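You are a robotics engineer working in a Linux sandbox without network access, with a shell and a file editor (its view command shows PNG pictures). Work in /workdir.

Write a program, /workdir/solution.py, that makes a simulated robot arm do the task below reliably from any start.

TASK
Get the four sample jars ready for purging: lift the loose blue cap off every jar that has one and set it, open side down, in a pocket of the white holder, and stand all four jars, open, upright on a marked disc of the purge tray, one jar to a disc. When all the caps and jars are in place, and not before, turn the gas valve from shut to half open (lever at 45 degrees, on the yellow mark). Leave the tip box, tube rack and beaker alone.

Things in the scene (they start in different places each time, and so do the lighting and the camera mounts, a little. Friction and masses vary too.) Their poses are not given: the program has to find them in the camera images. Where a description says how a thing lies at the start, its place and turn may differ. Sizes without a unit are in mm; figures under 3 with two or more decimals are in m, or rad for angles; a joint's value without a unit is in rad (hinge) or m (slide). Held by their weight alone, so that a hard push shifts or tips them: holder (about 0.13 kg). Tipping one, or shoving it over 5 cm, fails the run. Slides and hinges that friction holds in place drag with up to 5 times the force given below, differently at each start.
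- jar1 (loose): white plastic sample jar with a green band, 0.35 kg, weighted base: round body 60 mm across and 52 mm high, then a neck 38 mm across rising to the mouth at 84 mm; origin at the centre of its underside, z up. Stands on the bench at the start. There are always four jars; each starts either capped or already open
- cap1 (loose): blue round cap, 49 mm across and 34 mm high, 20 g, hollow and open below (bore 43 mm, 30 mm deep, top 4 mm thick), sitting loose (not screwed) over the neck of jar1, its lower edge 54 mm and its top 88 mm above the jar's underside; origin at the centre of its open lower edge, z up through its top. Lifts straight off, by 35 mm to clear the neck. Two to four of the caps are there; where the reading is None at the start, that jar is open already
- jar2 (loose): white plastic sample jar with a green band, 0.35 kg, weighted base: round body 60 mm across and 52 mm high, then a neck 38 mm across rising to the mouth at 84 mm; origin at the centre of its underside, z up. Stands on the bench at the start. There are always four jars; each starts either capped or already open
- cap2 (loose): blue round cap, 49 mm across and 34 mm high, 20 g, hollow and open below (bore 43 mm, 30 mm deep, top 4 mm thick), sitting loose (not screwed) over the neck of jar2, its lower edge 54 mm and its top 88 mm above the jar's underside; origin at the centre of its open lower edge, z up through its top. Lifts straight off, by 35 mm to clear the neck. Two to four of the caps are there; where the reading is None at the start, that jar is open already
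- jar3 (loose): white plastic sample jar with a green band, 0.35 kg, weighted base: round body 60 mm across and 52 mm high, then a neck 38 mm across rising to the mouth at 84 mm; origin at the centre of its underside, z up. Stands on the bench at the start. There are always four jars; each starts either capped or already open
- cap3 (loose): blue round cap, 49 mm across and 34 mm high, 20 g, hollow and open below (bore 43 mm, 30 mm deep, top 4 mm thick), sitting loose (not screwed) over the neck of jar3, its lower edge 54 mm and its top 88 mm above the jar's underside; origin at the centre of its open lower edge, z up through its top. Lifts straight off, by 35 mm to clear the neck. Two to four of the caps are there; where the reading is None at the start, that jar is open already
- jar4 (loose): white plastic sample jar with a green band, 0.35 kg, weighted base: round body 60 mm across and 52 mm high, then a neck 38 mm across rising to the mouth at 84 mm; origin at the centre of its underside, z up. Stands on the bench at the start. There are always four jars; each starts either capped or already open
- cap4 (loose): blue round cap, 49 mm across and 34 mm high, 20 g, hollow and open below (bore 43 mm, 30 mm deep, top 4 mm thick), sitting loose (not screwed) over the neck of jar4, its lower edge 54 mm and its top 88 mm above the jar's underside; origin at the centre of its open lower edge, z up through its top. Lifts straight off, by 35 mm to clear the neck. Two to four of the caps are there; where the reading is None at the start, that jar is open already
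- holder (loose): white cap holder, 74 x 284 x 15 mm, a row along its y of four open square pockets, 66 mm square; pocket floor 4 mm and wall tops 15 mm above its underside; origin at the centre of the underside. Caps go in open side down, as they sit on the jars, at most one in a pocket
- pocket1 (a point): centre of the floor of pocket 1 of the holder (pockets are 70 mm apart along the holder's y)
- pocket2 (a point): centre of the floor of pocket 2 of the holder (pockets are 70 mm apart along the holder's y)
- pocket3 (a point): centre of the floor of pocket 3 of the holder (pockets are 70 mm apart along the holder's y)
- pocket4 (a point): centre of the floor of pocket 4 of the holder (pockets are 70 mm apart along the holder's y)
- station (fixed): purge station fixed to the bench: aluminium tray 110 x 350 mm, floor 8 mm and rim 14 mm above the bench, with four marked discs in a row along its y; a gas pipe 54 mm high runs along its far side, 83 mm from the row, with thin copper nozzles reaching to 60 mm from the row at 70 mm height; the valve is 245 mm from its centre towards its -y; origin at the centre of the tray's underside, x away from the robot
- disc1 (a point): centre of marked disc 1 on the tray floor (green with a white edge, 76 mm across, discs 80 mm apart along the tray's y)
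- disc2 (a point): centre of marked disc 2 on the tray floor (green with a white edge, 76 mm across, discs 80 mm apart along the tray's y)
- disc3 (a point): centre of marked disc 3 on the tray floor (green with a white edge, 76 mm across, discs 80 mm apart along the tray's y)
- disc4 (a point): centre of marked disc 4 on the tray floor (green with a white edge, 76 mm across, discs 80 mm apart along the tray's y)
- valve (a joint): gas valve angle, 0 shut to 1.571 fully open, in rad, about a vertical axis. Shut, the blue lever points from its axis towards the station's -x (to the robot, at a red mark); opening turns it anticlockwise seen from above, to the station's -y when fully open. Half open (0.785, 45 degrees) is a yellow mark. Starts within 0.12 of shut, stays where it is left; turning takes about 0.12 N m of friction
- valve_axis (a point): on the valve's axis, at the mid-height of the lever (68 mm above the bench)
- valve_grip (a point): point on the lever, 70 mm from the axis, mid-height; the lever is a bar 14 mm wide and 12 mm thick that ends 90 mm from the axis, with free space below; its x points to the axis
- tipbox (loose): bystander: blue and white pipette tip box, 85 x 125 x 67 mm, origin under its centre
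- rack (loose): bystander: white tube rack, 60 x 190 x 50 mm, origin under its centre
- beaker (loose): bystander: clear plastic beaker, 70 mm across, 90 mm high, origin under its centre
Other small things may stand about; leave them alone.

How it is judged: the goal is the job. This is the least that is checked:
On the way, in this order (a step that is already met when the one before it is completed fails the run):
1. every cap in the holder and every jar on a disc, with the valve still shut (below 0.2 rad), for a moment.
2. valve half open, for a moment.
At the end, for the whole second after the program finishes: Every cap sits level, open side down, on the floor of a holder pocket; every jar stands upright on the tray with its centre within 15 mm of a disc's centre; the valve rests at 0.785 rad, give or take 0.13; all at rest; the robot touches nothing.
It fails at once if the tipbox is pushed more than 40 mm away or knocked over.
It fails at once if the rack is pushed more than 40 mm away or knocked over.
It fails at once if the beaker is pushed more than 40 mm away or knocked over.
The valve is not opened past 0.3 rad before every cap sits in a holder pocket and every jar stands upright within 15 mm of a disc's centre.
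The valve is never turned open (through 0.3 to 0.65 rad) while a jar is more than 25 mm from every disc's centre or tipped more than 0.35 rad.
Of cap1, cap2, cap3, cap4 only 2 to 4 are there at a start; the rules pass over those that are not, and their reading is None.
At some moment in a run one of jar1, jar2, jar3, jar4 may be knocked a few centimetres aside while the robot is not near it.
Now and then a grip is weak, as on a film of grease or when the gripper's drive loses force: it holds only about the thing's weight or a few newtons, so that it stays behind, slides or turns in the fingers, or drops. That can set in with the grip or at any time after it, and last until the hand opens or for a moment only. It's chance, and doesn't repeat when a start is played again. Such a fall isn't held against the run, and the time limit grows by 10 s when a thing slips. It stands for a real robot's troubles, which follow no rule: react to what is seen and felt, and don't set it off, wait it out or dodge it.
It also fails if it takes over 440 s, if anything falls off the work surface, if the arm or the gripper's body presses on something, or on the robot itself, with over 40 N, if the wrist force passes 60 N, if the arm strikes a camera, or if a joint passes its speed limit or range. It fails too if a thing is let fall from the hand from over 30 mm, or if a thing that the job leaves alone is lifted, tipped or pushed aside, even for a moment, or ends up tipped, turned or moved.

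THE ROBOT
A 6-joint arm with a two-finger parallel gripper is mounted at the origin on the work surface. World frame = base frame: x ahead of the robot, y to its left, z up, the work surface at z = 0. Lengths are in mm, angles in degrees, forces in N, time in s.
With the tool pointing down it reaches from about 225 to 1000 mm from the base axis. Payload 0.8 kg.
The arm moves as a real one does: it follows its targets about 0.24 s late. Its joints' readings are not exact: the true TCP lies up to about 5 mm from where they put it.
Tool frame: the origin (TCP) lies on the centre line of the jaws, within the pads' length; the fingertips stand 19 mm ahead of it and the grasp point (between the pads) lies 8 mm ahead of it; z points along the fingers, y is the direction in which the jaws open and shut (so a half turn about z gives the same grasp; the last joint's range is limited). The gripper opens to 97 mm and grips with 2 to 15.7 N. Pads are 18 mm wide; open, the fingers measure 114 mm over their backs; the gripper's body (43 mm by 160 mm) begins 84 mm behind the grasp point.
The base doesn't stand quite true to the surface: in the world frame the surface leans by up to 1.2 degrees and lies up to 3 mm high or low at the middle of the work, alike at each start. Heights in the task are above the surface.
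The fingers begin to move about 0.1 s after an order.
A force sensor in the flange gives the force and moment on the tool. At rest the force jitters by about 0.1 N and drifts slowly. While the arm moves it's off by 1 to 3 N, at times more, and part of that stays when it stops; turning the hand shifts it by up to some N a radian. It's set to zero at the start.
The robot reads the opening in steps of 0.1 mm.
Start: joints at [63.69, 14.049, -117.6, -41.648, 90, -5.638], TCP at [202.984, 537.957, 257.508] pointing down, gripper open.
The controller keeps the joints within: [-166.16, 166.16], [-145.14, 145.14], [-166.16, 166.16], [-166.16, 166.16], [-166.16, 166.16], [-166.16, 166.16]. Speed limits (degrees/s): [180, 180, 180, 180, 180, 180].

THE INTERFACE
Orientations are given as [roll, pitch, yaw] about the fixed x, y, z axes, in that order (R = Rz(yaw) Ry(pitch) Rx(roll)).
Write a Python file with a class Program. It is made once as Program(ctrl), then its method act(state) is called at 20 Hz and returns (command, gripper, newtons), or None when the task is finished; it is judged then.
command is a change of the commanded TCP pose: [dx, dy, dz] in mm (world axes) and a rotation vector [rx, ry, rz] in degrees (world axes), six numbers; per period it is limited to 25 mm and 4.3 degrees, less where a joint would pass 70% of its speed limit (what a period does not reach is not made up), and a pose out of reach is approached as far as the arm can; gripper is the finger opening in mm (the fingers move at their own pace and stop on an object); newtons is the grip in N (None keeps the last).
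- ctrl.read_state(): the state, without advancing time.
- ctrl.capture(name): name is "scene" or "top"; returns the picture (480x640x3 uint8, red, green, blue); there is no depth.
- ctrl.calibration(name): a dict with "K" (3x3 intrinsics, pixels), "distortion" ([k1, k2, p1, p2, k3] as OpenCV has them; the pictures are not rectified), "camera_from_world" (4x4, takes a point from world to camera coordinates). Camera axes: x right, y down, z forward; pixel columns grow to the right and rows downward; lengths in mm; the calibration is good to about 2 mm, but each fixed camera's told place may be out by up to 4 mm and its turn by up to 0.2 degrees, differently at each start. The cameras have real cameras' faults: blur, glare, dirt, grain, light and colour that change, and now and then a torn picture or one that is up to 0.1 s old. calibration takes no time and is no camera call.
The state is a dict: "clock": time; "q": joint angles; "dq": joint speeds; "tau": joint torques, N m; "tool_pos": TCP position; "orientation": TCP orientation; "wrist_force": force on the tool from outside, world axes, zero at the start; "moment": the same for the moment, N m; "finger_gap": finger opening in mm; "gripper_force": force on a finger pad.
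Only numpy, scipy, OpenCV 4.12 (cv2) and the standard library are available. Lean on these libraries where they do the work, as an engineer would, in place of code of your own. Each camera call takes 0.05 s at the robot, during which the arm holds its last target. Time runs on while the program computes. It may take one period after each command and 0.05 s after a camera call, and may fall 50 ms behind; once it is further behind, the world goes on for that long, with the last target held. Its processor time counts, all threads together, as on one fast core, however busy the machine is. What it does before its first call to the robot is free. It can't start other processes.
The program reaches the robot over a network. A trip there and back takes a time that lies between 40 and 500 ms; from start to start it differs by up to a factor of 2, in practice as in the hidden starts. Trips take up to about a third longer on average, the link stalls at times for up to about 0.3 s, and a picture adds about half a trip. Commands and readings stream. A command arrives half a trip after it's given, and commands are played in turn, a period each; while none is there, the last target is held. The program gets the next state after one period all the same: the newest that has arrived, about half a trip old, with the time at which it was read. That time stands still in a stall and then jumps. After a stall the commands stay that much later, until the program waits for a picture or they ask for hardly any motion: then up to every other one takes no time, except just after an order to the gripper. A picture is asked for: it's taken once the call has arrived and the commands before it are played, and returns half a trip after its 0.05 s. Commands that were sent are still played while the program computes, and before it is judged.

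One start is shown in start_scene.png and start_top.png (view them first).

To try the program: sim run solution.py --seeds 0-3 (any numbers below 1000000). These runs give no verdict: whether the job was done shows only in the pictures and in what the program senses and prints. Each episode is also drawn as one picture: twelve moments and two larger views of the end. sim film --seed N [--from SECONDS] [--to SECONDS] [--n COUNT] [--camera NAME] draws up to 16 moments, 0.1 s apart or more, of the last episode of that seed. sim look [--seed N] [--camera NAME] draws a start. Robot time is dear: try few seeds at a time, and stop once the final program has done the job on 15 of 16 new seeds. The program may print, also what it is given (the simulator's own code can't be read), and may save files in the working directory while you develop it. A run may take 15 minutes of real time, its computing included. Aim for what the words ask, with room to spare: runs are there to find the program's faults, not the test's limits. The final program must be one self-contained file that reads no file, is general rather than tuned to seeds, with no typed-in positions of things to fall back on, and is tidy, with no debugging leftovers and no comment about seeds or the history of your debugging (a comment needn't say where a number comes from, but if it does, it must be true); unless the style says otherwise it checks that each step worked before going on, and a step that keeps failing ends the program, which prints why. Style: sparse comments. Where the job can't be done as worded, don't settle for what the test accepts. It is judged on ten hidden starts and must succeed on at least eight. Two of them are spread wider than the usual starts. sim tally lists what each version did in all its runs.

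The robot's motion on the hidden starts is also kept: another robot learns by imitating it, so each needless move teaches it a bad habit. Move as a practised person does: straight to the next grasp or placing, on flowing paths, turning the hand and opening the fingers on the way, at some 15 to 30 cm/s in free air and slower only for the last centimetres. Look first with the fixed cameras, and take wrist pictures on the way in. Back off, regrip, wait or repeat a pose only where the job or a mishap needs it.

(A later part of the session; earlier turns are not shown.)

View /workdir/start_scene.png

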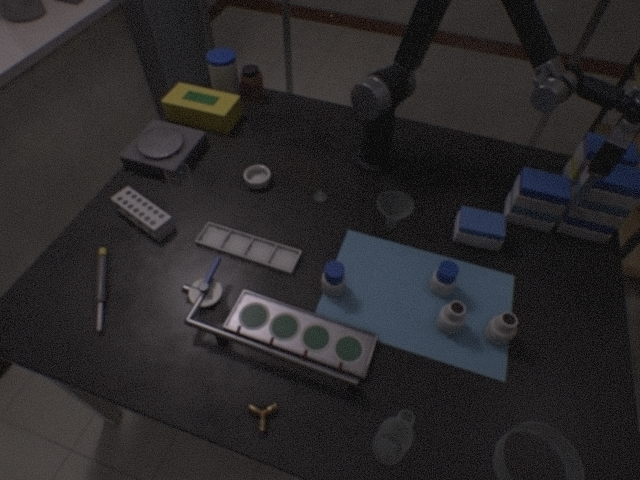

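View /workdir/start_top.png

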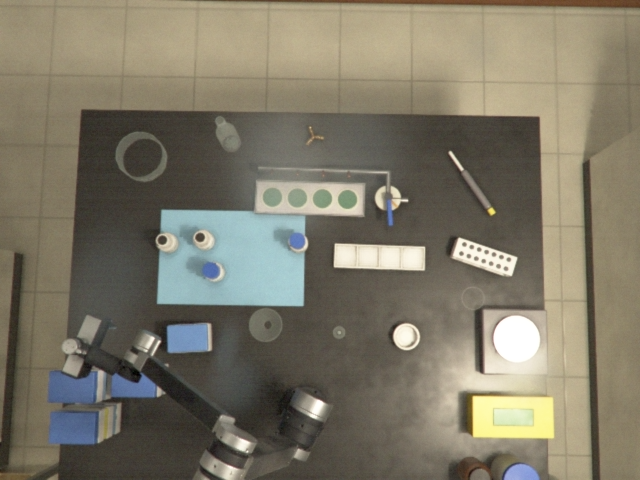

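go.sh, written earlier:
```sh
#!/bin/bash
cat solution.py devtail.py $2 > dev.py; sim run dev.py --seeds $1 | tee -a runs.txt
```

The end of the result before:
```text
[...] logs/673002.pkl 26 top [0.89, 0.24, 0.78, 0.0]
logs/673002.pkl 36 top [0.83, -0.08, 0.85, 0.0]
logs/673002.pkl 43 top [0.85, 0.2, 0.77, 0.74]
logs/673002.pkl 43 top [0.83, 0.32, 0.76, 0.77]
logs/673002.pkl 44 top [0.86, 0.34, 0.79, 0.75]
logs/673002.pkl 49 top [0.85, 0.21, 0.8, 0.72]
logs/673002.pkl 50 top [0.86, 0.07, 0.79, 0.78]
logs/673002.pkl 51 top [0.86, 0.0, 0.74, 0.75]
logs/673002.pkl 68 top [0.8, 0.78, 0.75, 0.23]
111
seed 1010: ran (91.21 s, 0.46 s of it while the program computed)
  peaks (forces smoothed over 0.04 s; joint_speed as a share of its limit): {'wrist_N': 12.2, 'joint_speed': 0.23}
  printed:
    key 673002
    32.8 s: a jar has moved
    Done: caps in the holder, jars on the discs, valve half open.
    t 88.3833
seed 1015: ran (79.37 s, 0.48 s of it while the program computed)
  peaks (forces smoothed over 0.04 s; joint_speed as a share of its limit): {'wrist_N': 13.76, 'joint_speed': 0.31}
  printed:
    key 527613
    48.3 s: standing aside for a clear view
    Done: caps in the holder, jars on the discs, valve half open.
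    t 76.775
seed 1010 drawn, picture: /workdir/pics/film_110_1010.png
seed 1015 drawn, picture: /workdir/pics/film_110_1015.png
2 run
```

```bash
cd /workdir && python3 an.py 673002 527613 | cut -c1-170; python3 - <<'E'
import cv2,numpy as np
cv2.imwrite('pics/m.png',np.vstack([cv2.imread(f'pics/film_110_{s}.png')[-400:] for s in (1010,1015)]))
E
```

View /workdir/pics/m.png

```text
== 673002
s 4.8 0 [366. 205.] C0.86(-1,-0) hC0.83(-1,-1) C0.82(2,-2) C0.74(-0,-0)
s 14.2 1 [369. 207.] C0.88(-4,-0) hJ0.78(1,-0) C0.74(2,-0) C0.75(0,0) p0.72(-2,1)
s 21.9 1 [507. 297.] C0.87(-2,-2) D0.26(-2,1) hC0.75(3,1) hC0.37(9,13) p0.72(-2,2)
t 22.5 1 [507. 297.] C0.95(0,0) D0.83(-2,1) hC0.02(1,-1) hC0.94(0,-0) p0.95(-1,-0)
s 32.1 1 [507. 297.] C0.85(-1,-1) D-0.08(0,1) hJ0.85(-2,-1) hC0.44(9,11) p0.70(-2,0) p0.57(-2,2)
t 32.8 1 [507. 297.] C0.95(0,0) D0.18(10,-12) hJ0.30(-6,2) hC0.94(-1,0) p0.95(-1,-0) p0.95(-1,0)
s 33.4 1 [507. 297.] C0.86(-1,-1) J0.39(1,0) hJ0.84(0,-0) hC-0.14(8,-1) p0.71(0,1) p0.60(-3,2)
s 39.9 1 [525. -76.] C0.85(-0,-1) hJ0.28(1,0) D0.87(-0,1) C0.75(3,-0) p0.70(-1,-0) hp0.59(-2,2)
t 40.5 1 [525. -76.] C0.95(0,0) hJ0.15(1,-12) D0.82(-1,1) C0.94(-1,0) p0.95(-1,-0) hp0.95(-1,0)
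s 47.2 1 [371. 414.] C0.81(0,0) D0.24(1,-0) D0.85(-0,1) hC0.73(-0,-0) p0.70(-0,1) p0.58(-3,1)
t 47.9 1 [371. 414.] C0.96(0,0) D0.82(1,0) D0.86(-1,0) hC-0.03(-1,-10) p0.95(-1,0) p0.95(-1,0)
s 57.8 1 [371. 414.] C0.83(0,0) D0.23(1,-0) D0.86(-0,1) hJ0.85(0,-0) p0.66(-4,-0) p0.58(-2,1) p0.59(-2,1)
t 58.5 1 [371. 414.] C0.96(0,0) D0.82(1,0) D0.86(-1,1) hJ0.04(-2,-7) p0.95(-1,0) p0.95(-1,0) p0.96(-0,1)
s 66.5 1 [607. 296.] hC0.86(0,-1) D0.25(1,-0) D0.85(-0,1) D0.60(1,0) p0.72(-2,0) p0.55(-2,1) p0.54(-2,1)
t 67.1 1 [607. 296.] hC0.15(-2,1) D0.83(1,0) D0.86(-1,1) D0.82(0,0) p0.95(-1,-0) p0.95(-1,0) p0.96(0,1)
s 76.1 1 [607. 296.] hJ0.86(-1,-1) D0.26(1,-0) D0.84(-0,1) D0.61(1,0) p0.70(-4,-2) p0.55(-2,2) p0.56(-2,1) p0.63(-3,3)
t 76.8 1 [607. 296.] hJ0.14(1,0) D0.83(1,0) D0.85(-1,1) D0.82(0,0) p0.95(-1,-0) p0.95(-1,0) p0.96(-0,1) p0.95(-2,2)
s 83.9 1 [ 484. -228.] D0.84(-1,1) D0.35(2,-0) D0.87(-0,1) D0.66(0,0) hp0.73(-2,0) hp0.39(0,2) hp0.36(0,3) hp0.62(-4,2)
t 84.5 1 [ 484. -228.] D0.88(-1,1) D0.79(1,1) D0.85(-1,1) D0.79(0,1) hp0.95(-1,0) hp0.95(-1,0) hp0.73(-0,-0) hp0.93(-2,2)
s 89.0 1 [ 510. -270.] D0.85(-1,1) D0.50(1,-1) D0.86(-0,1) D0.58(1,0) hp0.27(4,10) hp0.41(0,3) hp0.53(-2,1) p0.61(-4,1) valve 0.60/0.740
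t 89.7 1 [ 510. -270.] D0.88(-1,1) D0.79(1,1) D0.86(-1,1) D0.80(-0,1) hp0.95(-1,1) hp0.31(1,0) hp0.08(4,8) p0.95(-2,1) valve 0.13/0.765
== 527613
s 5.2 0 [448.  79.] hC0.70(1,0) C0.58(-2,1) J0.65(0,0) J0.38(-1,0)
s 12.6 1 [450.  80.] hJ0.75(-0,0) C0.59(-1,0) J0.64(0,-0) J0.36(0,-0) p0.79(-1,2)
s 20.4 1 [548. 224.] D0.50(0,-0) C0.58(0,0) J0.68(0,1) hJ0.35(-0,0) p0.82(-2,2)
t 21.1 1 [548. 224.] D0.89(-1,-1) C0.89(0,-1) J0.88(0,-1) hJ0.23(-12,5) p0.91(-0,-1)
s 30.6 1 [600. 392.] D0.56(0,-0) hC-0.03(-13,-0) hJ0.61(0,-0) D0.81(2,-1) p0.84(-3,1)
s 38.8 1 [494. 380.] D0.56(0,0) hC0.57(0,-0) D0.86(1,-0) D0.81(2,-1) p0.86(-2,1)
s 47.8 1 [494. 380.] D0.54(0,-3) hJ0.12(-3,-1) D-0.03(6,-6) D-0.18(12,-5) p0.81(-3,-0) p0.81(0,0)
t 48.3 1 [494. 380.] D0.89(-1,-5) hJ-0.08(-4,4) D0.29(-1,-1) D0.37(1,10) p0.90(-1,-1) p0.91(1,-2)
s 50.4 1 [345. 461.] D0.55(0,-3) J0.34(-2,-1) J0.86(1,2) J0.74(1,0) p0.78(-1,1) p0.80(2,1)
t 50.9 1 [345. 461.] D0.90(-1,-5) J0.85(-1,-1) J0.90(0,0) J0.89(0,0) p0.95(-1,-1) p0.96(1,-2)
s 59.9 1 [644. -74.] hD0.40(0,-3) D0.79(1,-0) hJ0.83(0,-1) hJ0.68(0,0) hp0.08(-3,0) hp-0.02(3,9)
s 66.2 1 [ 651. -142.] hD0.43(1,-3) D0.81(1,-0) hD0.86(2,0) hJ0.74(1,0) hp0.06(-2,9) hp0.14(-2,2)
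s 73.0 1 [ 560. -321.] D0.60(1,-3) D0.81(1,-0) D0.85(2,0) D0.83(-0,0) p0.76(-1,1) p0.81(1,0)
s 77.3 1 [ 576. -370.] D0.57(1,-3) D0.80(1,-0) D0.87(2,-0) D0.83(-0,0) p0.77(0,-1) p0.83(-1,-1) valve 0.79/0.745
t 77.9 1 [ 576. -370.] D0.89(-1,-5) D0.88(0,-1) D0.88(2,-1) D0.87(-1,-1) p0.96(-1,-2) p0.93(1,-2) valve 0.12/0.830
```

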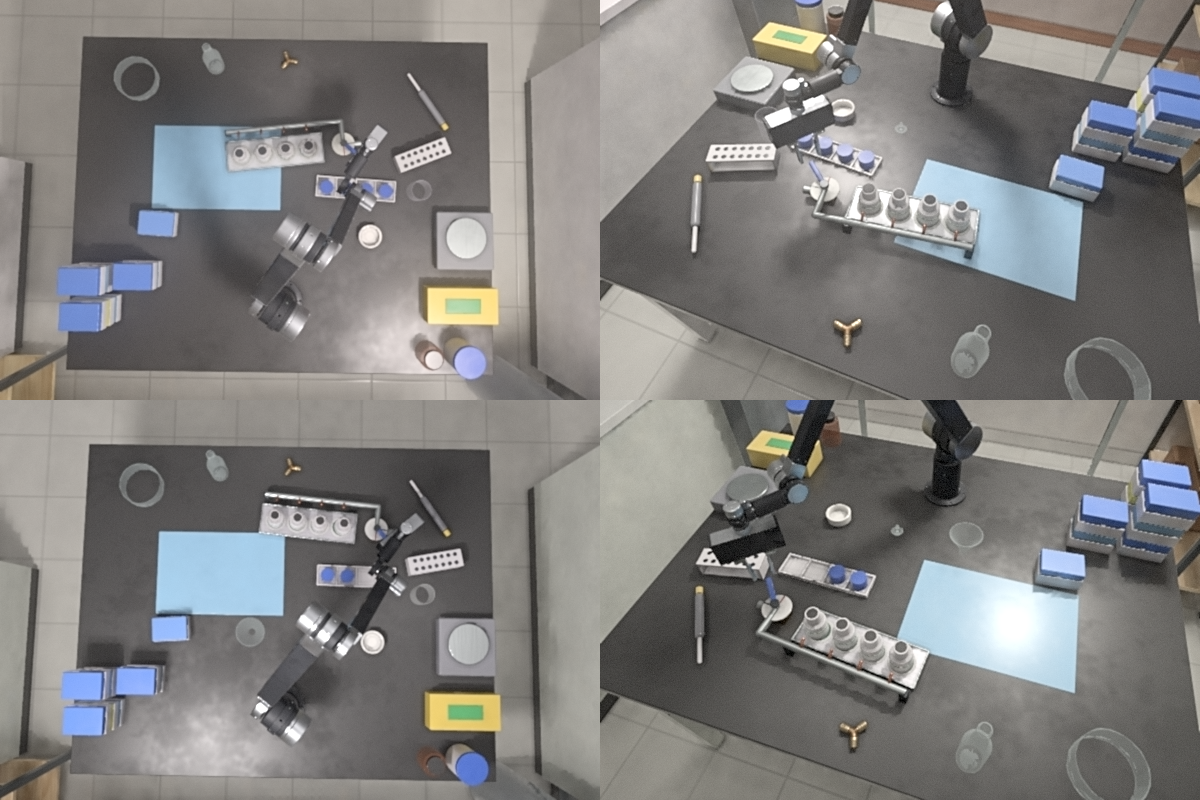

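```bash
cd /workdir && sim run solution.py --seeds 2000-2007 | tee final2.txt | grep -v drawn
```

```text
seed 2000: ran (84.78 s, 0.48 s of it while the program computed)
  peaks (forces smoothed over 0.04 s; joint_speed as a share of its limit): {'wrist_N': 10.22, 'joint_speed': 0.22}
  printed:
    47.0 s: standing aside for a clear view
    59.5 s: standing aside for a clear view
    61.9 s: a jar has moved
    Done: caps in the holder, jars on the discs, valve half open.
seed 2001: ran (63.3 s, 0.45 s of it while the program computed)
  peaks (forces smoothed over 0.04 s; joint_speed as a share of its limit): {'wrist_N': 14.96, 'joint_speed': 0.21}
  printed:
    31.6 s: a jar slipped
    Done: caps in the holder, jars on the discs, valve half open.
seed 2002: ran (60.33 s, 0.47 s of it while the program computed)
  peaks (forces smoothed over 0.04 s; joint_speed as a share of its limit): {'wrist_N': 8.35, 'joint_speed': 0.22}
  printed:
    Done: caps in the holder, jars on the discs, valve half open.
seed 2003: ran (91.6 s, 0.51 s of it while the program computed)
  peaks (forces smoothed over 0.04 s; joint_speed as a share of its limit): {'wrist_N': 16.55, 'joint_speed': 0.22}
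  printed:
    Stopped: the valve does not come to rest half open
seed 2004: ran (95.04 s, 0.64 s of it while the program computed)
  peaks (forces smoothed over 0.04 s; joint_speed as a share of its limit): {'wrist_N': 35.2, 'joint_speed': 0.22}
  printed:
    14.1 s: standing aside for a clear view
    35.5 s: standing aside for a clear view
    40.8 s: the fingers ran into something
    Done: caps in the holder, jars on the discs, valve half open.
seed 2005: ran (60.67 s, 0.48 s of it while the program computed)
  peaks (forces smoothed over 0.04 s; joint_speed as a share of its limit): {'wrist_N': 7.2, 'joint_speed': 0.25}
  printed:
    28.7 s: a jar has moved
    Done: caps in the holder, jars on the discs, valve half open.
seed 2006: ran (66.94 s, 0.47 s of it while the program computed)
  peaks (forces smoothed over 0.04 s; joint_speed as a share of its limit): {'wrist_N': 13.52, 'joint_speed': 0.35}
  printed:
    50.1 s: a jar has moved
    Done: caps in the holder, jars on the discs, valve half open.
seed 2007: ran (74.12 s, 0.42 s of it while the program computed)
  peaks (forces smoothed over 0.04 s; joint_speed as a share of its limit): {'wrist_N': 9.95, 'joint_speed': 0.35}
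  printed:
    6.9 s: a cap slipped
    40.5 s: a jar has moved
    Done: caps in the holder, jars on the discs, valve half open.
8 run
```

```bash
cd /workdir && ./go.sh 2000,2003,2004 | tee o.txt; python3 an.py $(grep key o.txt | awk '{print $2}') | cut -c1-190
```

```text
seed 2000: ran (86.23 s, 0.47 s of it while the program computed)
  peaks (forces smoothed over 0.04 s; joint_speed as a share of its limit): {'wrist_N': 10.33, 'joint_speed': 0.22}
  printed:
    key 553958
    23.2 s: a cap slipped
    50.9 s: standing aside for a clear view
    53.3 s: a jar has moved
    Done: caps in the holder, jars on the discs, valve half open.
    t 83.85
seed 2003: ran (100.2 s, 0.46 s of it while the program computed)
  peaks (forces smoothed over 0.04 s; joint_speed as a share of its limit): {'wrist_N': 15.99, 'joint_speed': 0.22}
  printed:
    key 358275
    7.3 s: a cap slipped
    44.1 s: a cap slipped
    Stopped: the valve does not come to rest half open
    t 98.1083
seed 2004: ran (95.49 s, 0.65 s of it while the program computed)
  peaks (forces smoothed over 0.04 s; joint_speed as a share of its limit): {'wrist_N': 36.81, 'joint_speed': 0.22}
  printed:
    key 410859
    13.9 s: standing aside for a clear view
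    35.3 s: standing aside for a clear view
    40.8 s: the fingers ran into something
    Done: caps in the holder, jars on the discs, valve half open.
    t 93.0417
seed 2000 drawn, picture: /workdir/pics/film_121_2000.png
seed 2003 drawn, picture: /workdir/pics/film_121_2003.png
seed 2004 drawn, picture: /workdir/pics/film_121_2004.png
3 run
== 553958
s 4.8 0 [521. 142.] hC-0.01(3,0) hC0.52(-2,1) C0.49(-0,-3) C0.32(-2,-1)
t 5.2 0 [521. 142.] hC0.28(-0,-2) hC0.05(1,0) C0.96(-0,-0) C0.95(0,0)
s 13.3 1 [520. 141.] hC-0.01(4,4) hJ0.48(-3,0) C0.47(-2,-2) C0.32(-1,-2) p0.67(-6,-0)
t 13.7 1 [520. 141.] hC0.21(0,-2) hJ0.16(0,0) C0.96(-0,-0) C0.95(0,0) p0.97(-1,-2)
s 20.6 1 [423. 153.] hC0.57(-0,1) D0.86(0,-0) C0.50(-0,-2) C0.31(-2,-1) p0.59(-4,1)
t 21.0 1 [423. 153.] hC0.08(1,-3) D0.90(1,-1) C0.96(-0,-0) C0.95(0,0) p0.97(-1,-2)
s 24.5 1 [423. 153.] hC0.55(-1,1) D0.86(0,-0) C0.49(0,-2) C0.34(-2,-1) p0.60(-4,-0)
t 24.9 1 [423. 153.] hC0.09(1,-3) D0.90(1,-1) C0.96(-0,-0) C0.95(0,0) p0.97(-1,-2)
s 32.5 1 [423. 153.] hJ0.55(-4,-0) D0.84(0,-0) C0.51(-1,-2) C0.30(-1,-2) p0.59(-7,-2) p0.70(-5,2)
t 33.0 1 [423. 153.] hJ0.40(5,8) D0.90(2,-1) C0.96(-0,-0) C0.95(0,0) p0.97(-1,-2) p0.97(-2,-1)
s 40.2 1 [480. 378.] D0.81(0,-0) D0.85(0,-0) hC0.00(4,-4) hC0.27(-1,-2) p0.63(-5,-1) p0.71(-5,2)
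t 40.7 1 [480. 378.] D0.91(1,-1) D0.91(2,-1) hC0.92(-3,3) hC0.02(1,1) p0.97(-2,-2) p0.97(-3,-2)
s 50.5 1 [480. 378.] D0.82(0,-0) D0.86(0,-0) hC0.03(1,1) hJ0.08(-1,0) p0.63(-5,-1) p0.61(-4,2) p0.69(-4,1)
t 50.9 1 [480. 378.] D0.91(1,-1) D0.91(1,-1) hC0.92(-2,3) hJ0.27(-6,3) p0.97(-1,-2) p0.97(-2,-1) p0.97(-1,-2)
s 52.9 1 [333. 463.] D0.66(-0,-1) D0.76(0,-0) C-0.07(2,13) J0.28(-4,-2) p0.61(-6,-0) p0.65(-7,0) p0.64(-4,1)
t 53.3 1 [333. 463.] D0.91(1,-1) D0.90(2,-1) C-0.14(13,-13) J0.87(-2,-2) p0.97(-1,-2) p0.97(-3,-2) p0.97(-1,-2)
s 53.8 1 [333. 463.] D0.66(-0,-1) D0.76(0,-0) C0.58(-2,-2) J0.33(-2,0) p0.60(-4,-0) p0.59(-4,1) p0.62(-5,0)
t 54.2 1 [333. 463.] D0.91(1,-1) D0.90(2,-1) C0.96(-0,0) J0.87(0,0) p0.97(-1,-2) p0.97(-3,-2) p0.97(-1,-2)
s 64.0 1 [380. 436.] D0.66(-0,-1) D0.76(-0,-0) hC0.60(-3,-3) D0.53(-0,0) p0.65(-5,-1) p0.57(-5,2) p0.57(-5,2)
s 72.5 1 [380. 436.] D0.67(-0,-1) D0.76(0,-0) hJ0.55(-2,-1) D0.53(-0,-0) p0.62(-3,0) p0.55(-4,1) p0.49(-4,1) p0.54(-4,1)
s 80.0 1 [ 586. -179.] D0.81(-0,-1) D0.85(0,-0) D0.59(-1,-0) D0.70(-0,-0) hp0.06(-6,-9) hp0.16(-9,0) p0.76(-6,1) p0.77(-5,0)
s 84.3 1 [ 608. -227.] D0.81(-0,-1) D0.85(0,-0) D0.58(-1,-0) D0.71(-0,-0) hp0.65(-7,-0) p0.74(-6,0) p0.76(-7,1) p0.77(-6,0) valve 0.80/0.768
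t 84.8 1 [ 608. -227.] D0.92(1,-1) D0.91(1,-1) D0.90(-0,-1) D0.91(0,-0) hp0.97(-2,-2) p0.28(-3,-1) p0.97(-1,-2) p0.98(-2,-2) valve 0.01/0.658
== 358275
s 5.0 0 [422. 147.] C0.91(-0,-1) C0.86(3,-1) hC0.84(-0,-1) hC0.86(-3,-1)
s 8.9 1 [423. 147.] C0.91(0,-1) C0.87(3,-0) hC0.77(-1,0) hC0.85(-3,-2)
s 17.9 1 [423. 147.] C0.92(-1,-1) C0.86(2,-1) hJ0.84(-3,1) hC0.85(-3,-2) p0.92(-2,2)
s 25.0 1 [397. 247.] C0.92(-0,-1) C0.87(2,0) D0.87(1,1) hC0.81(-3,-3) p0.92(-2,2)
s 34.3 1 [397. 247.] C0.91(-0,-1) C0.87(3,-0) D0.87(2,1) hJ0.73(-0,-0) p0.82(-1,1) p0.84(-1,4)
s 41.6 1 [481. 388.] hC0.90(-0,-2) hC0.00(6,13) D0.88(2,1) D0.78(0,1) p0.79(-1,2) p0.84(-1,5)
s 45.8 1 [481. 388.] hC0.89(-1,-1) hC0.04(3,0) D0.89(2,1) D0.78(-0,1) p0.82(-2,2) p0.83(-1,5)
s 55.6 1 [481. 388.] hJ0.89(-2,0) hC0.00(3,12) D0.88(2,1) D0.77(0,1) p0.83(-1,1) p0.69(-1,5) p0.87(-2,4)
s 62.7 1 [365. 384.] D0.74(0,1) hC0.79(2,-2) D0.87(2,1) D0.80(0,1) p0.82(-2,2) p0.70(-2,3) p0.87(-4,4)
s 72.4 1 [365. 384.] D0.73(0,1) hJ0.91(-1,-0) D0.89(2,1) D0.79(0,1) p0.80(-3,2) p0.68(-2,4) p0.79(-3,3) p0.84(1,2)
s 79.7 1 [ 592. -102.] D0.75(0,1) D0.83(2,1) D0.88(2,1) D0.79(0,1) p0.74(-3,2) p0.66(-1,4) hp0.77(-4,3) hp0.81(-1,2)
s 84.3 1 [ 619. -151.] D0.75(0,1) D0.83(1,1) D0.88(2,1) D0.80(0,1) hp0.81(-3,2) hp-0.08(11,8) hp0.12(-2,2) hp0.74(4,3) valve 0.39/0.683
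s 87.9 1 [ 619. -151.] D0.75(1,1) D0.83(1,1) D0.89(2,1) D0.79(0,1) hp0.82(-2,3) hp-0.08(12,9) hp0.09(-3,1) hp0.72(4,3) valve 0.37/0.690
s 91.6 1 [ 619. -151.] D0.74(0,1) D0.84(2,1) D0.88(2,1) D0.80(0,1) hp0.79(-2,3) hp-0.17(7,4) hp0.07(-1,2) hp0.74(4,4) valve 0.40/0.688
s 95.1 1 [ 619. -151.] D0.75(0,1) D0.83(2,2) D0.89(2,1) D0.80(0,1) hp0.79(-1,3) hp-0.09(11,5) hp0.12(-1,2) hp0.74(3,3) valve 0.43/0.680
t 98.7 1 [ 619. -151.] D0.80(1,1) D0.75(2,2) D0.88(2,2) D0.87(0,1) hp0.94(-1,-2) hp0.93(-1,0) hp0.96(-1,0) hp0.51(-1,-0) valve -0.01/0.740
== 410859
s 4.7 0 [416. 196.] C0.84(1,-1) C0.65(-4,-0) hC0.57(-2,-1) C0.63(3,-1)
s 13.5 1 [413. 197.] C0.83(0,1) C0.66(-1,-1) hJ-0.00(-4,-2) C0.62(1,-0) p0.88(-4,-0)
t 13.9 1 [413. 197.] C0.95(1,1) C0.93(-1,-0) hJ0.34(-1,11) C0.90(0,-0) p0.97(-3,-2)
s 15.9 1 [324. 341.] C0.77(2,1) C0.66(-3,-0) J0.08(-4,-1) C0.63(2,-0) p0.84(-4,-0)
t 16.4 1 [324. 341.] C0.91(0,0) C0.93(-1,-0) J0.87(-4,-1) C0.93(0,-0) p0.97(-3,-2)
s 26.2 1 [538. 251.] C0.83(1,-1) hC0.16(2,0) D0.87(2,-1) hC0.57(1,-1) p0.86(-4,-1)
s 34.9 1 [538. 251.] C0.73(2,0) hC0.29(2,-1) D0.87(2,-1) hJ0.14(-3,-1) p0.84(-4,-1) p0.89(-4,1)
t 35.3 1 [538. 251.] C0.94(0,0) hC0.93(-1,-0) D0.90(1,-1) hJ0.23(-2,-1) p0.97(-3,-1) p0.97(-3,-1)
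s 37.3 1 [409. 362.] C0.82(1,1) C0.65(-2,-0) D0.87(2,-1) J0.22(-3,-2) p0.86(-5,-1) p0.87(-6,0)
t 37.9 1 [409. 362.] C0.94(1,1) C0.34(-0,0) D0.90(1,-2) J0.88(-2,-0) p0.97(-3,-2) p0.97(-3,-1)
t 43.6 1 [203. 538.] C0.92(1,1) C0.86(-1,-0) D0.88(1,-2) J-0.05(3,-1) p0.97(-3,-2) p0.97(-2,-1)
s 44.1 1 [203. 538.] C0.86(-0,-0) C0.71(-1,-1) D0.88(2,-1) J-0.07(-4,2) p0.84(-6,-2) p0.87(-2,1)
s 47.0 1 [517. 221.] C0.83(-1,-1) hC0.67(-0,-1) D0.89(2,-1) hJ0.06(-3,-0) p0.89(-3,0) p0.85(-7,-3)
t 47.6 1 [517. 221.] C0.94(-0,-0) hC0.93(1,-1) D0.90(1,-1) hJ0.19(-2,1) p0.97(-3,-1) p0.97(-3,-2)
s 56.2 1 [445. 339.] C0.80(2,-1) hC0.65(-1,-0) D0.88(2,-1) D0.83(2,-1) p0.86(-4,1) p0.85(-4,-2)
s 65.0 1 [445. 339.] C0.83(0,-1) hJ0.27(-1,-1) D0.88(2,-1) D0.83(3,-1) p0.87(-4,-0) p0.83(-6,-2) p0.86(-3,-0)
t 65.5 1 [445. 339.] C0.56(-1,-0) hJ0.02(-4,-1) D0.91(1,-1) D0.90(1,-1) p0.97(-2,-1) p0.97(-3,-2) p0.97(-2,-2)
s 73.0 1 [505. 410.] hC0.83(1,-1) D0.74(-2,-0) D0.87(2,-1) D0.84(3,-1) p0.84(-2,0) p0.87(-6,-2) p0.87(-2,1)
s 81.8 1 [505. 410.] hJ0.79(-2,-1) D0.75(-2,0) D0.88(2,-1) D0.85(2,-1) p0.85(-2,-0) p0.84(-4,-1) p0.88(-2,0) p0.89(-4,0)
s 89.2 1 [ 496. -252.] D0.56(1,-0) D0.76(-2,0) D0.91(2,-1) D0.84(2,-1) hp0.78(-8,-2) hp0.65(3,-1) hp0.83(-2,1) p0.85(-3,1)
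s 93.6 1 [ 520. -302.] D0.56(1,-1) D0.74(-2,0) D0.89(2,-1) D0.83(2,-1) hp0.84(-5,-0) hp0.86(-7,-3) p0.82(-1,1) p0.87(-4,0) valve 0.82/0.735
t 94.0 1 [ 520. -302.] D0.86(1,-0) D0.85(-2,0) D0.89(1,-1) D0.87(2,-1) hp0.30(-3,-1) hp-0.09(2,1) p0.95(-2,-1) p0.95(-2,-1) valve 0.17/0.795
```

```bash
cd /workdir && python3 - <<'E'
import cv2
from lg import *
from solution import *
R=load('358275');P=[r for r in R if r[0]=='pic'];o=[]
for i in (1,-6,-5,-2):
    r=P[i];b=bench(R,P[max(i%len(P),2)]);c=b.cameras[r[1]=='scene']
    im=cv2.remap(r[2],*c.maps,cv2.INTER_LINEAR);p=c.project(np.r_[b.valve_axis,68]).astype(int)
    x0,y0=p-(50,50);k=8
    cr=im[y0:y0+90,x0:x0+100];cr=np.clip(cr*(250/np.percentile(cr,99.5)),0,255).astype(np.uint8);cr=cv2.resize(cr,None,fx=k,fy=k,interpolation=cv2.INTER_CUBIC)
    for a in (0,.785):
        for rad in (0,45,90):
            q=(c.project(np.r_[b.lever_point(a,rad),74])-(x0,y0)+.5)*k;cv2.circle(cr,tuple(int(v) for v in q),3,(255,0,0),-1)
    o.append(cr)
cv2.imwrite('pics/o.png',np.vstack([np.hstack(o[:2]),np.hstack(o[2:])])[...,::-1])
print(b.station,P[2][5]['valve'],P[-6][5]['valve'])
E
python3 lg.py 358275 79 88 3; python3 lg.py 410859 37 42 2
```

View /workdir/pics/o.png

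```text
[634.9 147.9   0.1] -0.017499999999999793 -0.017499999999999793
79.00 [ 592.2 -100.7  118.1    5.3    0. ] [605.   35.  125.1   3.3] [3.  1.9 0.3] 40 40.0 0.0
PIC scene 79.6667
79.85 [ 592.1 -102.   114.6    5.3    0. ] [ 592.4 -100.5  118.8    5.2] [3.5 1.8 0.4] 40 40.0 0.0
80.00 [ 592.1 -102.    99.5    5.3    0. ] [ 592.3 -101.1  117.9    5.3] [ 2.7  2.3 -0.1] 40 40.0 0.0
80.14 [ 592.1 -102.    82.3    5.3    0. ] [ 592.2 -101.3  117.6    5.3] [2.8 2.4 0. ] 40 40.0 0.0
80.28 [ 592.1 -102.    72.3    5.3    0. ] [ 592.2 -101.5  117.5    5.3] [2.6 2.1 0.3] 40 40.0 0.0
80.40 [ 592.1 -102.    69.     5.3    0. ] [ 592.6 -101.7  116.5    5.3] [2.8 2.  0.2] 40 40.0 0.0
80.59 [ 592.1 -102.    69.     5.3    0. ] [ 595.1 -102.4  106.1    5.3] [ 3.   1.8 -0.3] 6 40.0 0.0
80.74 [ 592.1 -102.1   69.     5.4    0. ] [ 596.9 -103.    91.9    5.3] [2.7 1.9 0.6] 6 40.0 0.0
80.88 [ 592.4 -104.3   69.     7.1    0. ] [ 595.7 -102.7   82.9    5.3] [ 3.1  2.2 -0.3] 6 40.0 0.0
81.04 [ 593.4 -109.9   69.    11.9    0. ] [ 594.7 -102.4   76.1    5.3] [ 2.4  1.7 -0.1] 6 40.0 0.0
81.19 [ 595.1 -116.3   69.    17.3    0. ] [ 593.9 -102.2   71.4    5.3] [2.  1.4 0. ] 6 33.0 0.0
81.33 [ 597.3 -122.5   69.    22.7    0. ] [ 593.9 -103.    70.3    5.3] [ 3.6 -2.4 -1.4] 6 14.1 11.8
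81.49 [ 600.2 -128.5   69.    28.1    0. ] [ 593.9 -103.    70.2    5.5] [ 1.7 -0.5  1.7] 6 14.1 11.9
81.62 [ 603.6 -134.2   69.    33.5    0. ] [ 594.  -103.2   70.1    6.7] [3.4 3.  4.8] 6 14.0 12.0
81.75 [ 607.5 -139.5   69.    39.     0. ] [ 594.2 -105.9   70.1    9.5] [7.7 1.4 3.6] 6 14.0 12.1
81.90 [ 611.9 -144.5   69.    44.4    0. ] [ 595.3 -111.3   70.1   14.1] [7.1 2.2 4.6] 6 14.0 12.1
82.08 [ 616.5 -148.8   69.    49.6    0. ] [ 597.4 -118.3   70.1   20.1] [5.  2.2 5.1] 6 14.0 12.1
82.25 [ 619.2 -151.    69.    52.4    0. ] [ 600.3 -125.2   70.1   26.4] [3.2 2.2 6. ] 6 14.0 12.1
82.37 [ 619.5 -151.3   69.    52.7    0. ] [ 602.7 -129.7   70.    30.6] [3.  2.  6.1] 6 14.0 12.1
82.54 [ 619.5 -151.3   69.    52.7    0. ] [ 606.8 -136.    70.    36.9] [1.5 2.2 6.6] 6 14.0 12.1
82.67 [ 619.5 -151.3   69.    52.7    0. ] [ 610.5 -140.5   70.    41.8] [2.3 2.1 7.8] 44 14.0 12.0
82.85 [ 619.5 -151.3   69.2   52.7    0. ] [ 615.4 -145.6   70.    47.6] [0.9 1.7 7.9] 44 14.0 12.0
82.96 [ 619.5 -151.3   75.7   52.7    0. ] [ 617.7 -147.7   70.    50.2] [0.8 2.5 8.1] 44 14.0 12.0
83.12 [ 619.5 -151.3   94.    52.7    0. ] [ 619.3 -149.    70.    51.9] [0.7 2.4 7.8] 44 14.0 12.0
83.28 [ 619.5 -151.3  112.3   52.7    0. ] [ 618.  -149.2   67.6   52.5] [ 0.5  1.3 -0.3] 44 26.5 0.0
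83.45 [ 619.5 -151.3  118.8   52.7    0. ] [ 618.7 -149.9   67.7   52.7] [0.2 0.8 0.3] 44 43.0 0.0
83.59 [ 619.5 -151.3  119.    52.7    0. ] [ 618.4 -150.2   69.1   52.7] [ 0.3  1.4 -1.4] 44 44.0 0.0
PIC scene 84.3167
83.66 [ 619.4 -151.2  118.9   52.7    0. ] [ 618.6 -150.4   74.1   52.7] [ 0.4  1.2 -1.3] 44 44.0 0.0
84.47 [ 617.8 -149.9  116.5   51.     0. ] [ 620.8 -151.3  119.    52.7] [ 0.4  0.4 -0.3] 44 44.0 0.0
84.62 [ 614.3 -146.8  108.9   47.1    0. ] [ 620.9 -151.3  119.3   52.7] [ 0.4  0.5 -0.1] 44 44.0 0.0
84.77 [ 612.8 -145.5   94.1   45.5    0. ] [ 620.9 -151.3  119.4   52.7] [ 0.7  0.5 -0.3] 44 44.0 0.0
84.90 [ 612.7 -145.4   79.    45.4    0. ] [ 620.9 -151.3  119.4   52.7] [ 0.3  0.3 -0.2] 44 44.0 0.0
85.00 [ 612.7 -145.4   70.3   45.4    0. ] [ 620.9 -151.3  119.4   52.1] [ 0.2  1.  -0.2] 44 44.0 0.0
85.18 [ 612.7 -145.4   69.    45.4    0. ] [ 621.9 -151.7  120.3   49. ] [1.  1.3 0.3] 6 44.0 0.0
85.33 [ 612.7 -145.4   69.    45.4    0. ] [ 619.4 -150.8  110.4   46.6] [1.4 0.7 0.1] 6 44.0 0.0
85.53 [ 613.  -145.7   69.    45.7    0. ] [ 615.  -148.2   87.4   45.5] [ 0.7  0.6 -0.2] 6 44.0 0.0
85.67 [ 615.4 -147.9   69.    48.4    0. ] [ 614.5 -146.7   77.3   45.4] [1.1 0.9 0.2] 6 44.0 0.0
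85.82 [ 618.7 -150.6   69.    51.9    0. ] [ 614.2 -145.8   71.7   45.4] [ 0.3  1.4 -0.2] 6 36.9 0.0
85.92 [ 619.5 -151.3   69.    52.7    0. ] [ 614.4 -146.4   70.8   45.4] [ 1.6 -2.2  0. ] 6 22.0 1.4
86.12 [ 619.5 -151.3   69.    52.7    0. ] [ 614.4 -146.6   70.5   45.5] [-2.3 -2.   5.7] 6 14.2 11.8
86.27 [ 619.5 -151.3   69.    52.7    0. ] [ 614.5 -146.5   70.3   46.9] [-3.1 -1.3 12. ] 6 14.0 11.9
86.39 [ 619.5 -151.3   69.    52.7    0. ] [ 615.9 -147.6   70.3   49.2] [-5.  -6.1 11.8] 44 14.0 12.0
86.53 [ 619.5 -151.3   72.2   52.7    0. ] [ 617.9 -149.2   70.3   51.2] [-5.6 -6.7 11.5] 44 14.0 12.0
86.72 [ 619.5 -151.3   86.8   52.7    0. ] [ 618.9 -150.    70.3   52.3] [-5.5 -6.9 11.2] 44 14.0 12.0
86.85 [ 619.5 -151.3  107.4   52.7    0. ] [ 618.9 -148.1   69.1   52.6] [0.8 0.5 0. ] 44 18.0 0.0
87.01 [ 619.5 -151.3  117.8   52.7    0. ] [ 618.2 -147.8   67.3   52.8] [ 0.4  0.6 -0.1] 44 39.2 0.0
87.11 [ 619.5 -151.3  119.    52.7    0. ] [ 619.2 -148.1   67.8   52.8] [ 0.3  0.5 -0.3] 44 43.4 0.0
PIC scene 87.9167
PIC scene 37.3333
PIC top 37.9083
37.98 [411.1 359.5 205.2  -0.   -0. ] [409.1 361.6 207.   -0. ] [-0.6 -2.  -0.4] 64.0 64.0 0.0
38.09 [417.5 354.  200.7  -0.   -0. ] [409.  361.6 207.   -0. ] [-0.5 -2.1 -0.4] 64.0 64.0 0.0
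38.20 [428.1 344.7 193.2  -0.   -0. ] [409.  361.6 207.   -0. ] [-0.4 -2.3 -0.6] 64.0 64.0 0.0
38.27 [443.  331.8 182.7  -0.   -0. ] [409.  361.6 207.   -0. ] [-0.5 -2.4 -0.6] 64.0 64.0 0.0
38.39 [460.9 316.2 170.1  -0.   -0. ] [409.  361.6 207.   -0. ] [-0.3 -2.4 -0.4] 64.0 64.0 0.0
38.49 [479.4 300.1 157.1  -0.   -0. ] [409.  361.6 207.   -0. ] [-0.4 -2.1 -0.6] 64.0 64.0 0.0
38.58 [497.7 284.2 144.1  -0.   -0. ] [409.7 361.2 207.2   0.2] [-0.6 -1.7  0.2] 64.0 64.0 0.0
38.69 [514.2 269.9 132.5  -0.   -0. ] [415.6 356.9 205.4   0.3] [-0.9 -1.7  0.2] 64.0 64.0 0.0
38.77 [526.4 259.3 123.2  -0.   -0. ] [423.6 350.2 199.5   0.2] [-0.7 -2.1 -0. ] 64.0 64.0 0.0
38.88 [533.3 253.3 114.4  -0.   -0. ] [437.6 337.6 188.2   0.1] [-0.7 -2.8 -0.3] 64.0 64.0 0.0
39.00 [535.5 251.3 106.2  -0.   -0. ] [454.7 320.4 173.1   0.1] [-1.  -2.3  0.3] 64.0 64.0 0.0
39.11 [535.9 251.  102.4  -0.   -0. ] [470.9 302.8 157.8   0. ] [-0.8 -1.5 -0.8] 64.0 64.0 0.0
39.16 [536.  250.9 100.6  -0.   -0. ] [479.4 295.1 151.4   0. ] [-0.4 -1.9 -0.2] 64.0 64.0 0.0
39.30 [536.  250.9  98.9  -0.   -0. ] [502.5 275.1 134.9  -0.1] [ 0.3 -2.7 -0.6] 64.0 64.0 0.0
39.38 [536.1 250.8  97.3  -0.   -0. ] [513.8 265.8 126.7  -0.1] [ 0.1 -1.7 -0.7] 64.0 64.0 0.0
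39.51 [536.1 250.8  95.6  -0.   -0. ] [526.5 257.  116.2  -0.1] [ 0.2 -3.  -0.6] 64.0 64.0 0.0
39.59 [536.1 250.8  93.9  -0.   -0. ] [530.9 253.9 110.1  -0.1] [-0.6 -2.1 -0.6] 64.0 64.0 0.0
39.70 [536.1 250.8  92.2  -0.   -0. ] [533.7 252.  104.8  -0. ] [-0.3 -2.4 -0.6] 64.0 64.0 0.0
39.78 [536.1 250.8  90.5  -0.   -0. ] [534.9 251.5 102.5  -0. ] [-0.4 -2.6 -0.2] 64.0 64.0 0.0
39.90 [536.1 250.8  88.8  -0.   -0. ] [535.8 251.2 100.1  -0. ] [-0.5 -2.1 -0.6] 64.0 64.0 0.0
40.01 [536.1 250.8  87.1  -0.   -0. ] [536.2 251.1  98.2  -0. ] [-0.7 -1.4 -0.5] 64.0 64.0 0.0
40.11 [536.1 250.8  85.5  -0.   -0. ] [536.5 251.   96.4  -0. ] [-0.2 -2.1  0.1] 64.0 64.0 0.0
40.17 [536.1 250.8  83.8  -0.   -0. ] [536.7 251.   95.3  -0. ] [-0.2 -2.5 -0.3] 64.0 64.0 0.0
40.30 [536.1 250.8  82.1  -0.   -0. ] [538.  251.   94.7  -0. ] [-3.1 -3.1 12. ] 64.0 64.0 6.3
40.36 [536.1 250.8  84.2  -0.   -0. ] [538.8 251.1  94.8  -0. ] [-3.5 -3.7 14.5] 64.0 64.0 7.4
40.48 [536.1 250.8  95.2   0.    0. ] [540.9 251.4  95.   -0. ] [-4.4 -4.3 20.9] 64.0 64.0 10.5
40.58 [536.1 250.8 106.2   0.    0. ] [542.6 251.6  95.1  -0. ] [-4.5 -5.6 26.2] 64.0 64.0 12.8
40.71 [536.1 250.8 110.2   0.    0. ] [545.1 251.8  95.3  -0.1] [-4.9 -5.8 31.6] 64.0 64.0 15.7
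40.81 [535.5 251.3 111.3   0.    0. ] [546.9 251.9  95.3  -0.1] [-3.3 -6.3 35.3] 64.0 64.0 17.7
40.90 [532.1 254.3 115.8   0.    0. ] [547.9 252.   95.4  -0.1] [-3.2 -5.5 34.8] 64.0 64.0 17.2
40.94 [523.6 261.6 121.8   0.    0. ] [548.  252.   95.4  -0.1] [-3.4 -5.7 34.7] 64.0 64.0 17.1
41.10 [509.7 273.5 127.9   0.    0. ] [542.5 251.4  95.6  -0.1] [-2.  -2.7  2.2] 64.0 64.0 1.3
41.20 [491.5 289.2 135.4   0.    0. ] [540.3 251.   99.3  -0.1] [-0.5 -1.9 -1.3] 75.0 64.0 0.0
41.28 [471.4 306.4 143.6   0.    0. ] [539.7 250.9 104.   -0.1] [-0.2 -1.9 -0.7] 75.0 64.0 0.0
41.38 [451.3 323.8 151.9   0.    0. ] [538.2 250.5 108.1  -0.1] [-0.7 -2.4 -0.4] 75.0 64.0 0.0
41.50 [431.1 341.1 160.2   0.    0. ] [533.8 252.2 114.   -0.3] [ 0.3 -2.8 -0.9] 75.0 64.0 0.0
41.58 [411.  358.4 168.5   0.    0. ] [527.4 257.8 118.8  -0.3] [-0.3 -2.4 -0.3] 75.0 64.0 0.0
41.67 [390.8 375.7 176.8   0.    0. ] [517.7 266.6 124.   -0.2] [-0.3 -3.  -1.4] 75.0 64.6 0.0
41.79 [370.7 393.1 185.1   0.    0. ] [498.1 284.2 132.9  -0.1] [-0.1 -2.5  0.3] 75.0 73.7 0.0
41.91 [350.5 410.4 193.4   0.    0. ] [476.8 303.  142.1  -0.1] [-0.8 -4.1 -0.1] 75.0 74.9 0.0
42.00 [330.4 427.7 201.7   0.    0. ] [459.1 318.5 149.6  -0.1] [ 0.3 -2.5 -1.3] 75.0 75.0 0.0
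```

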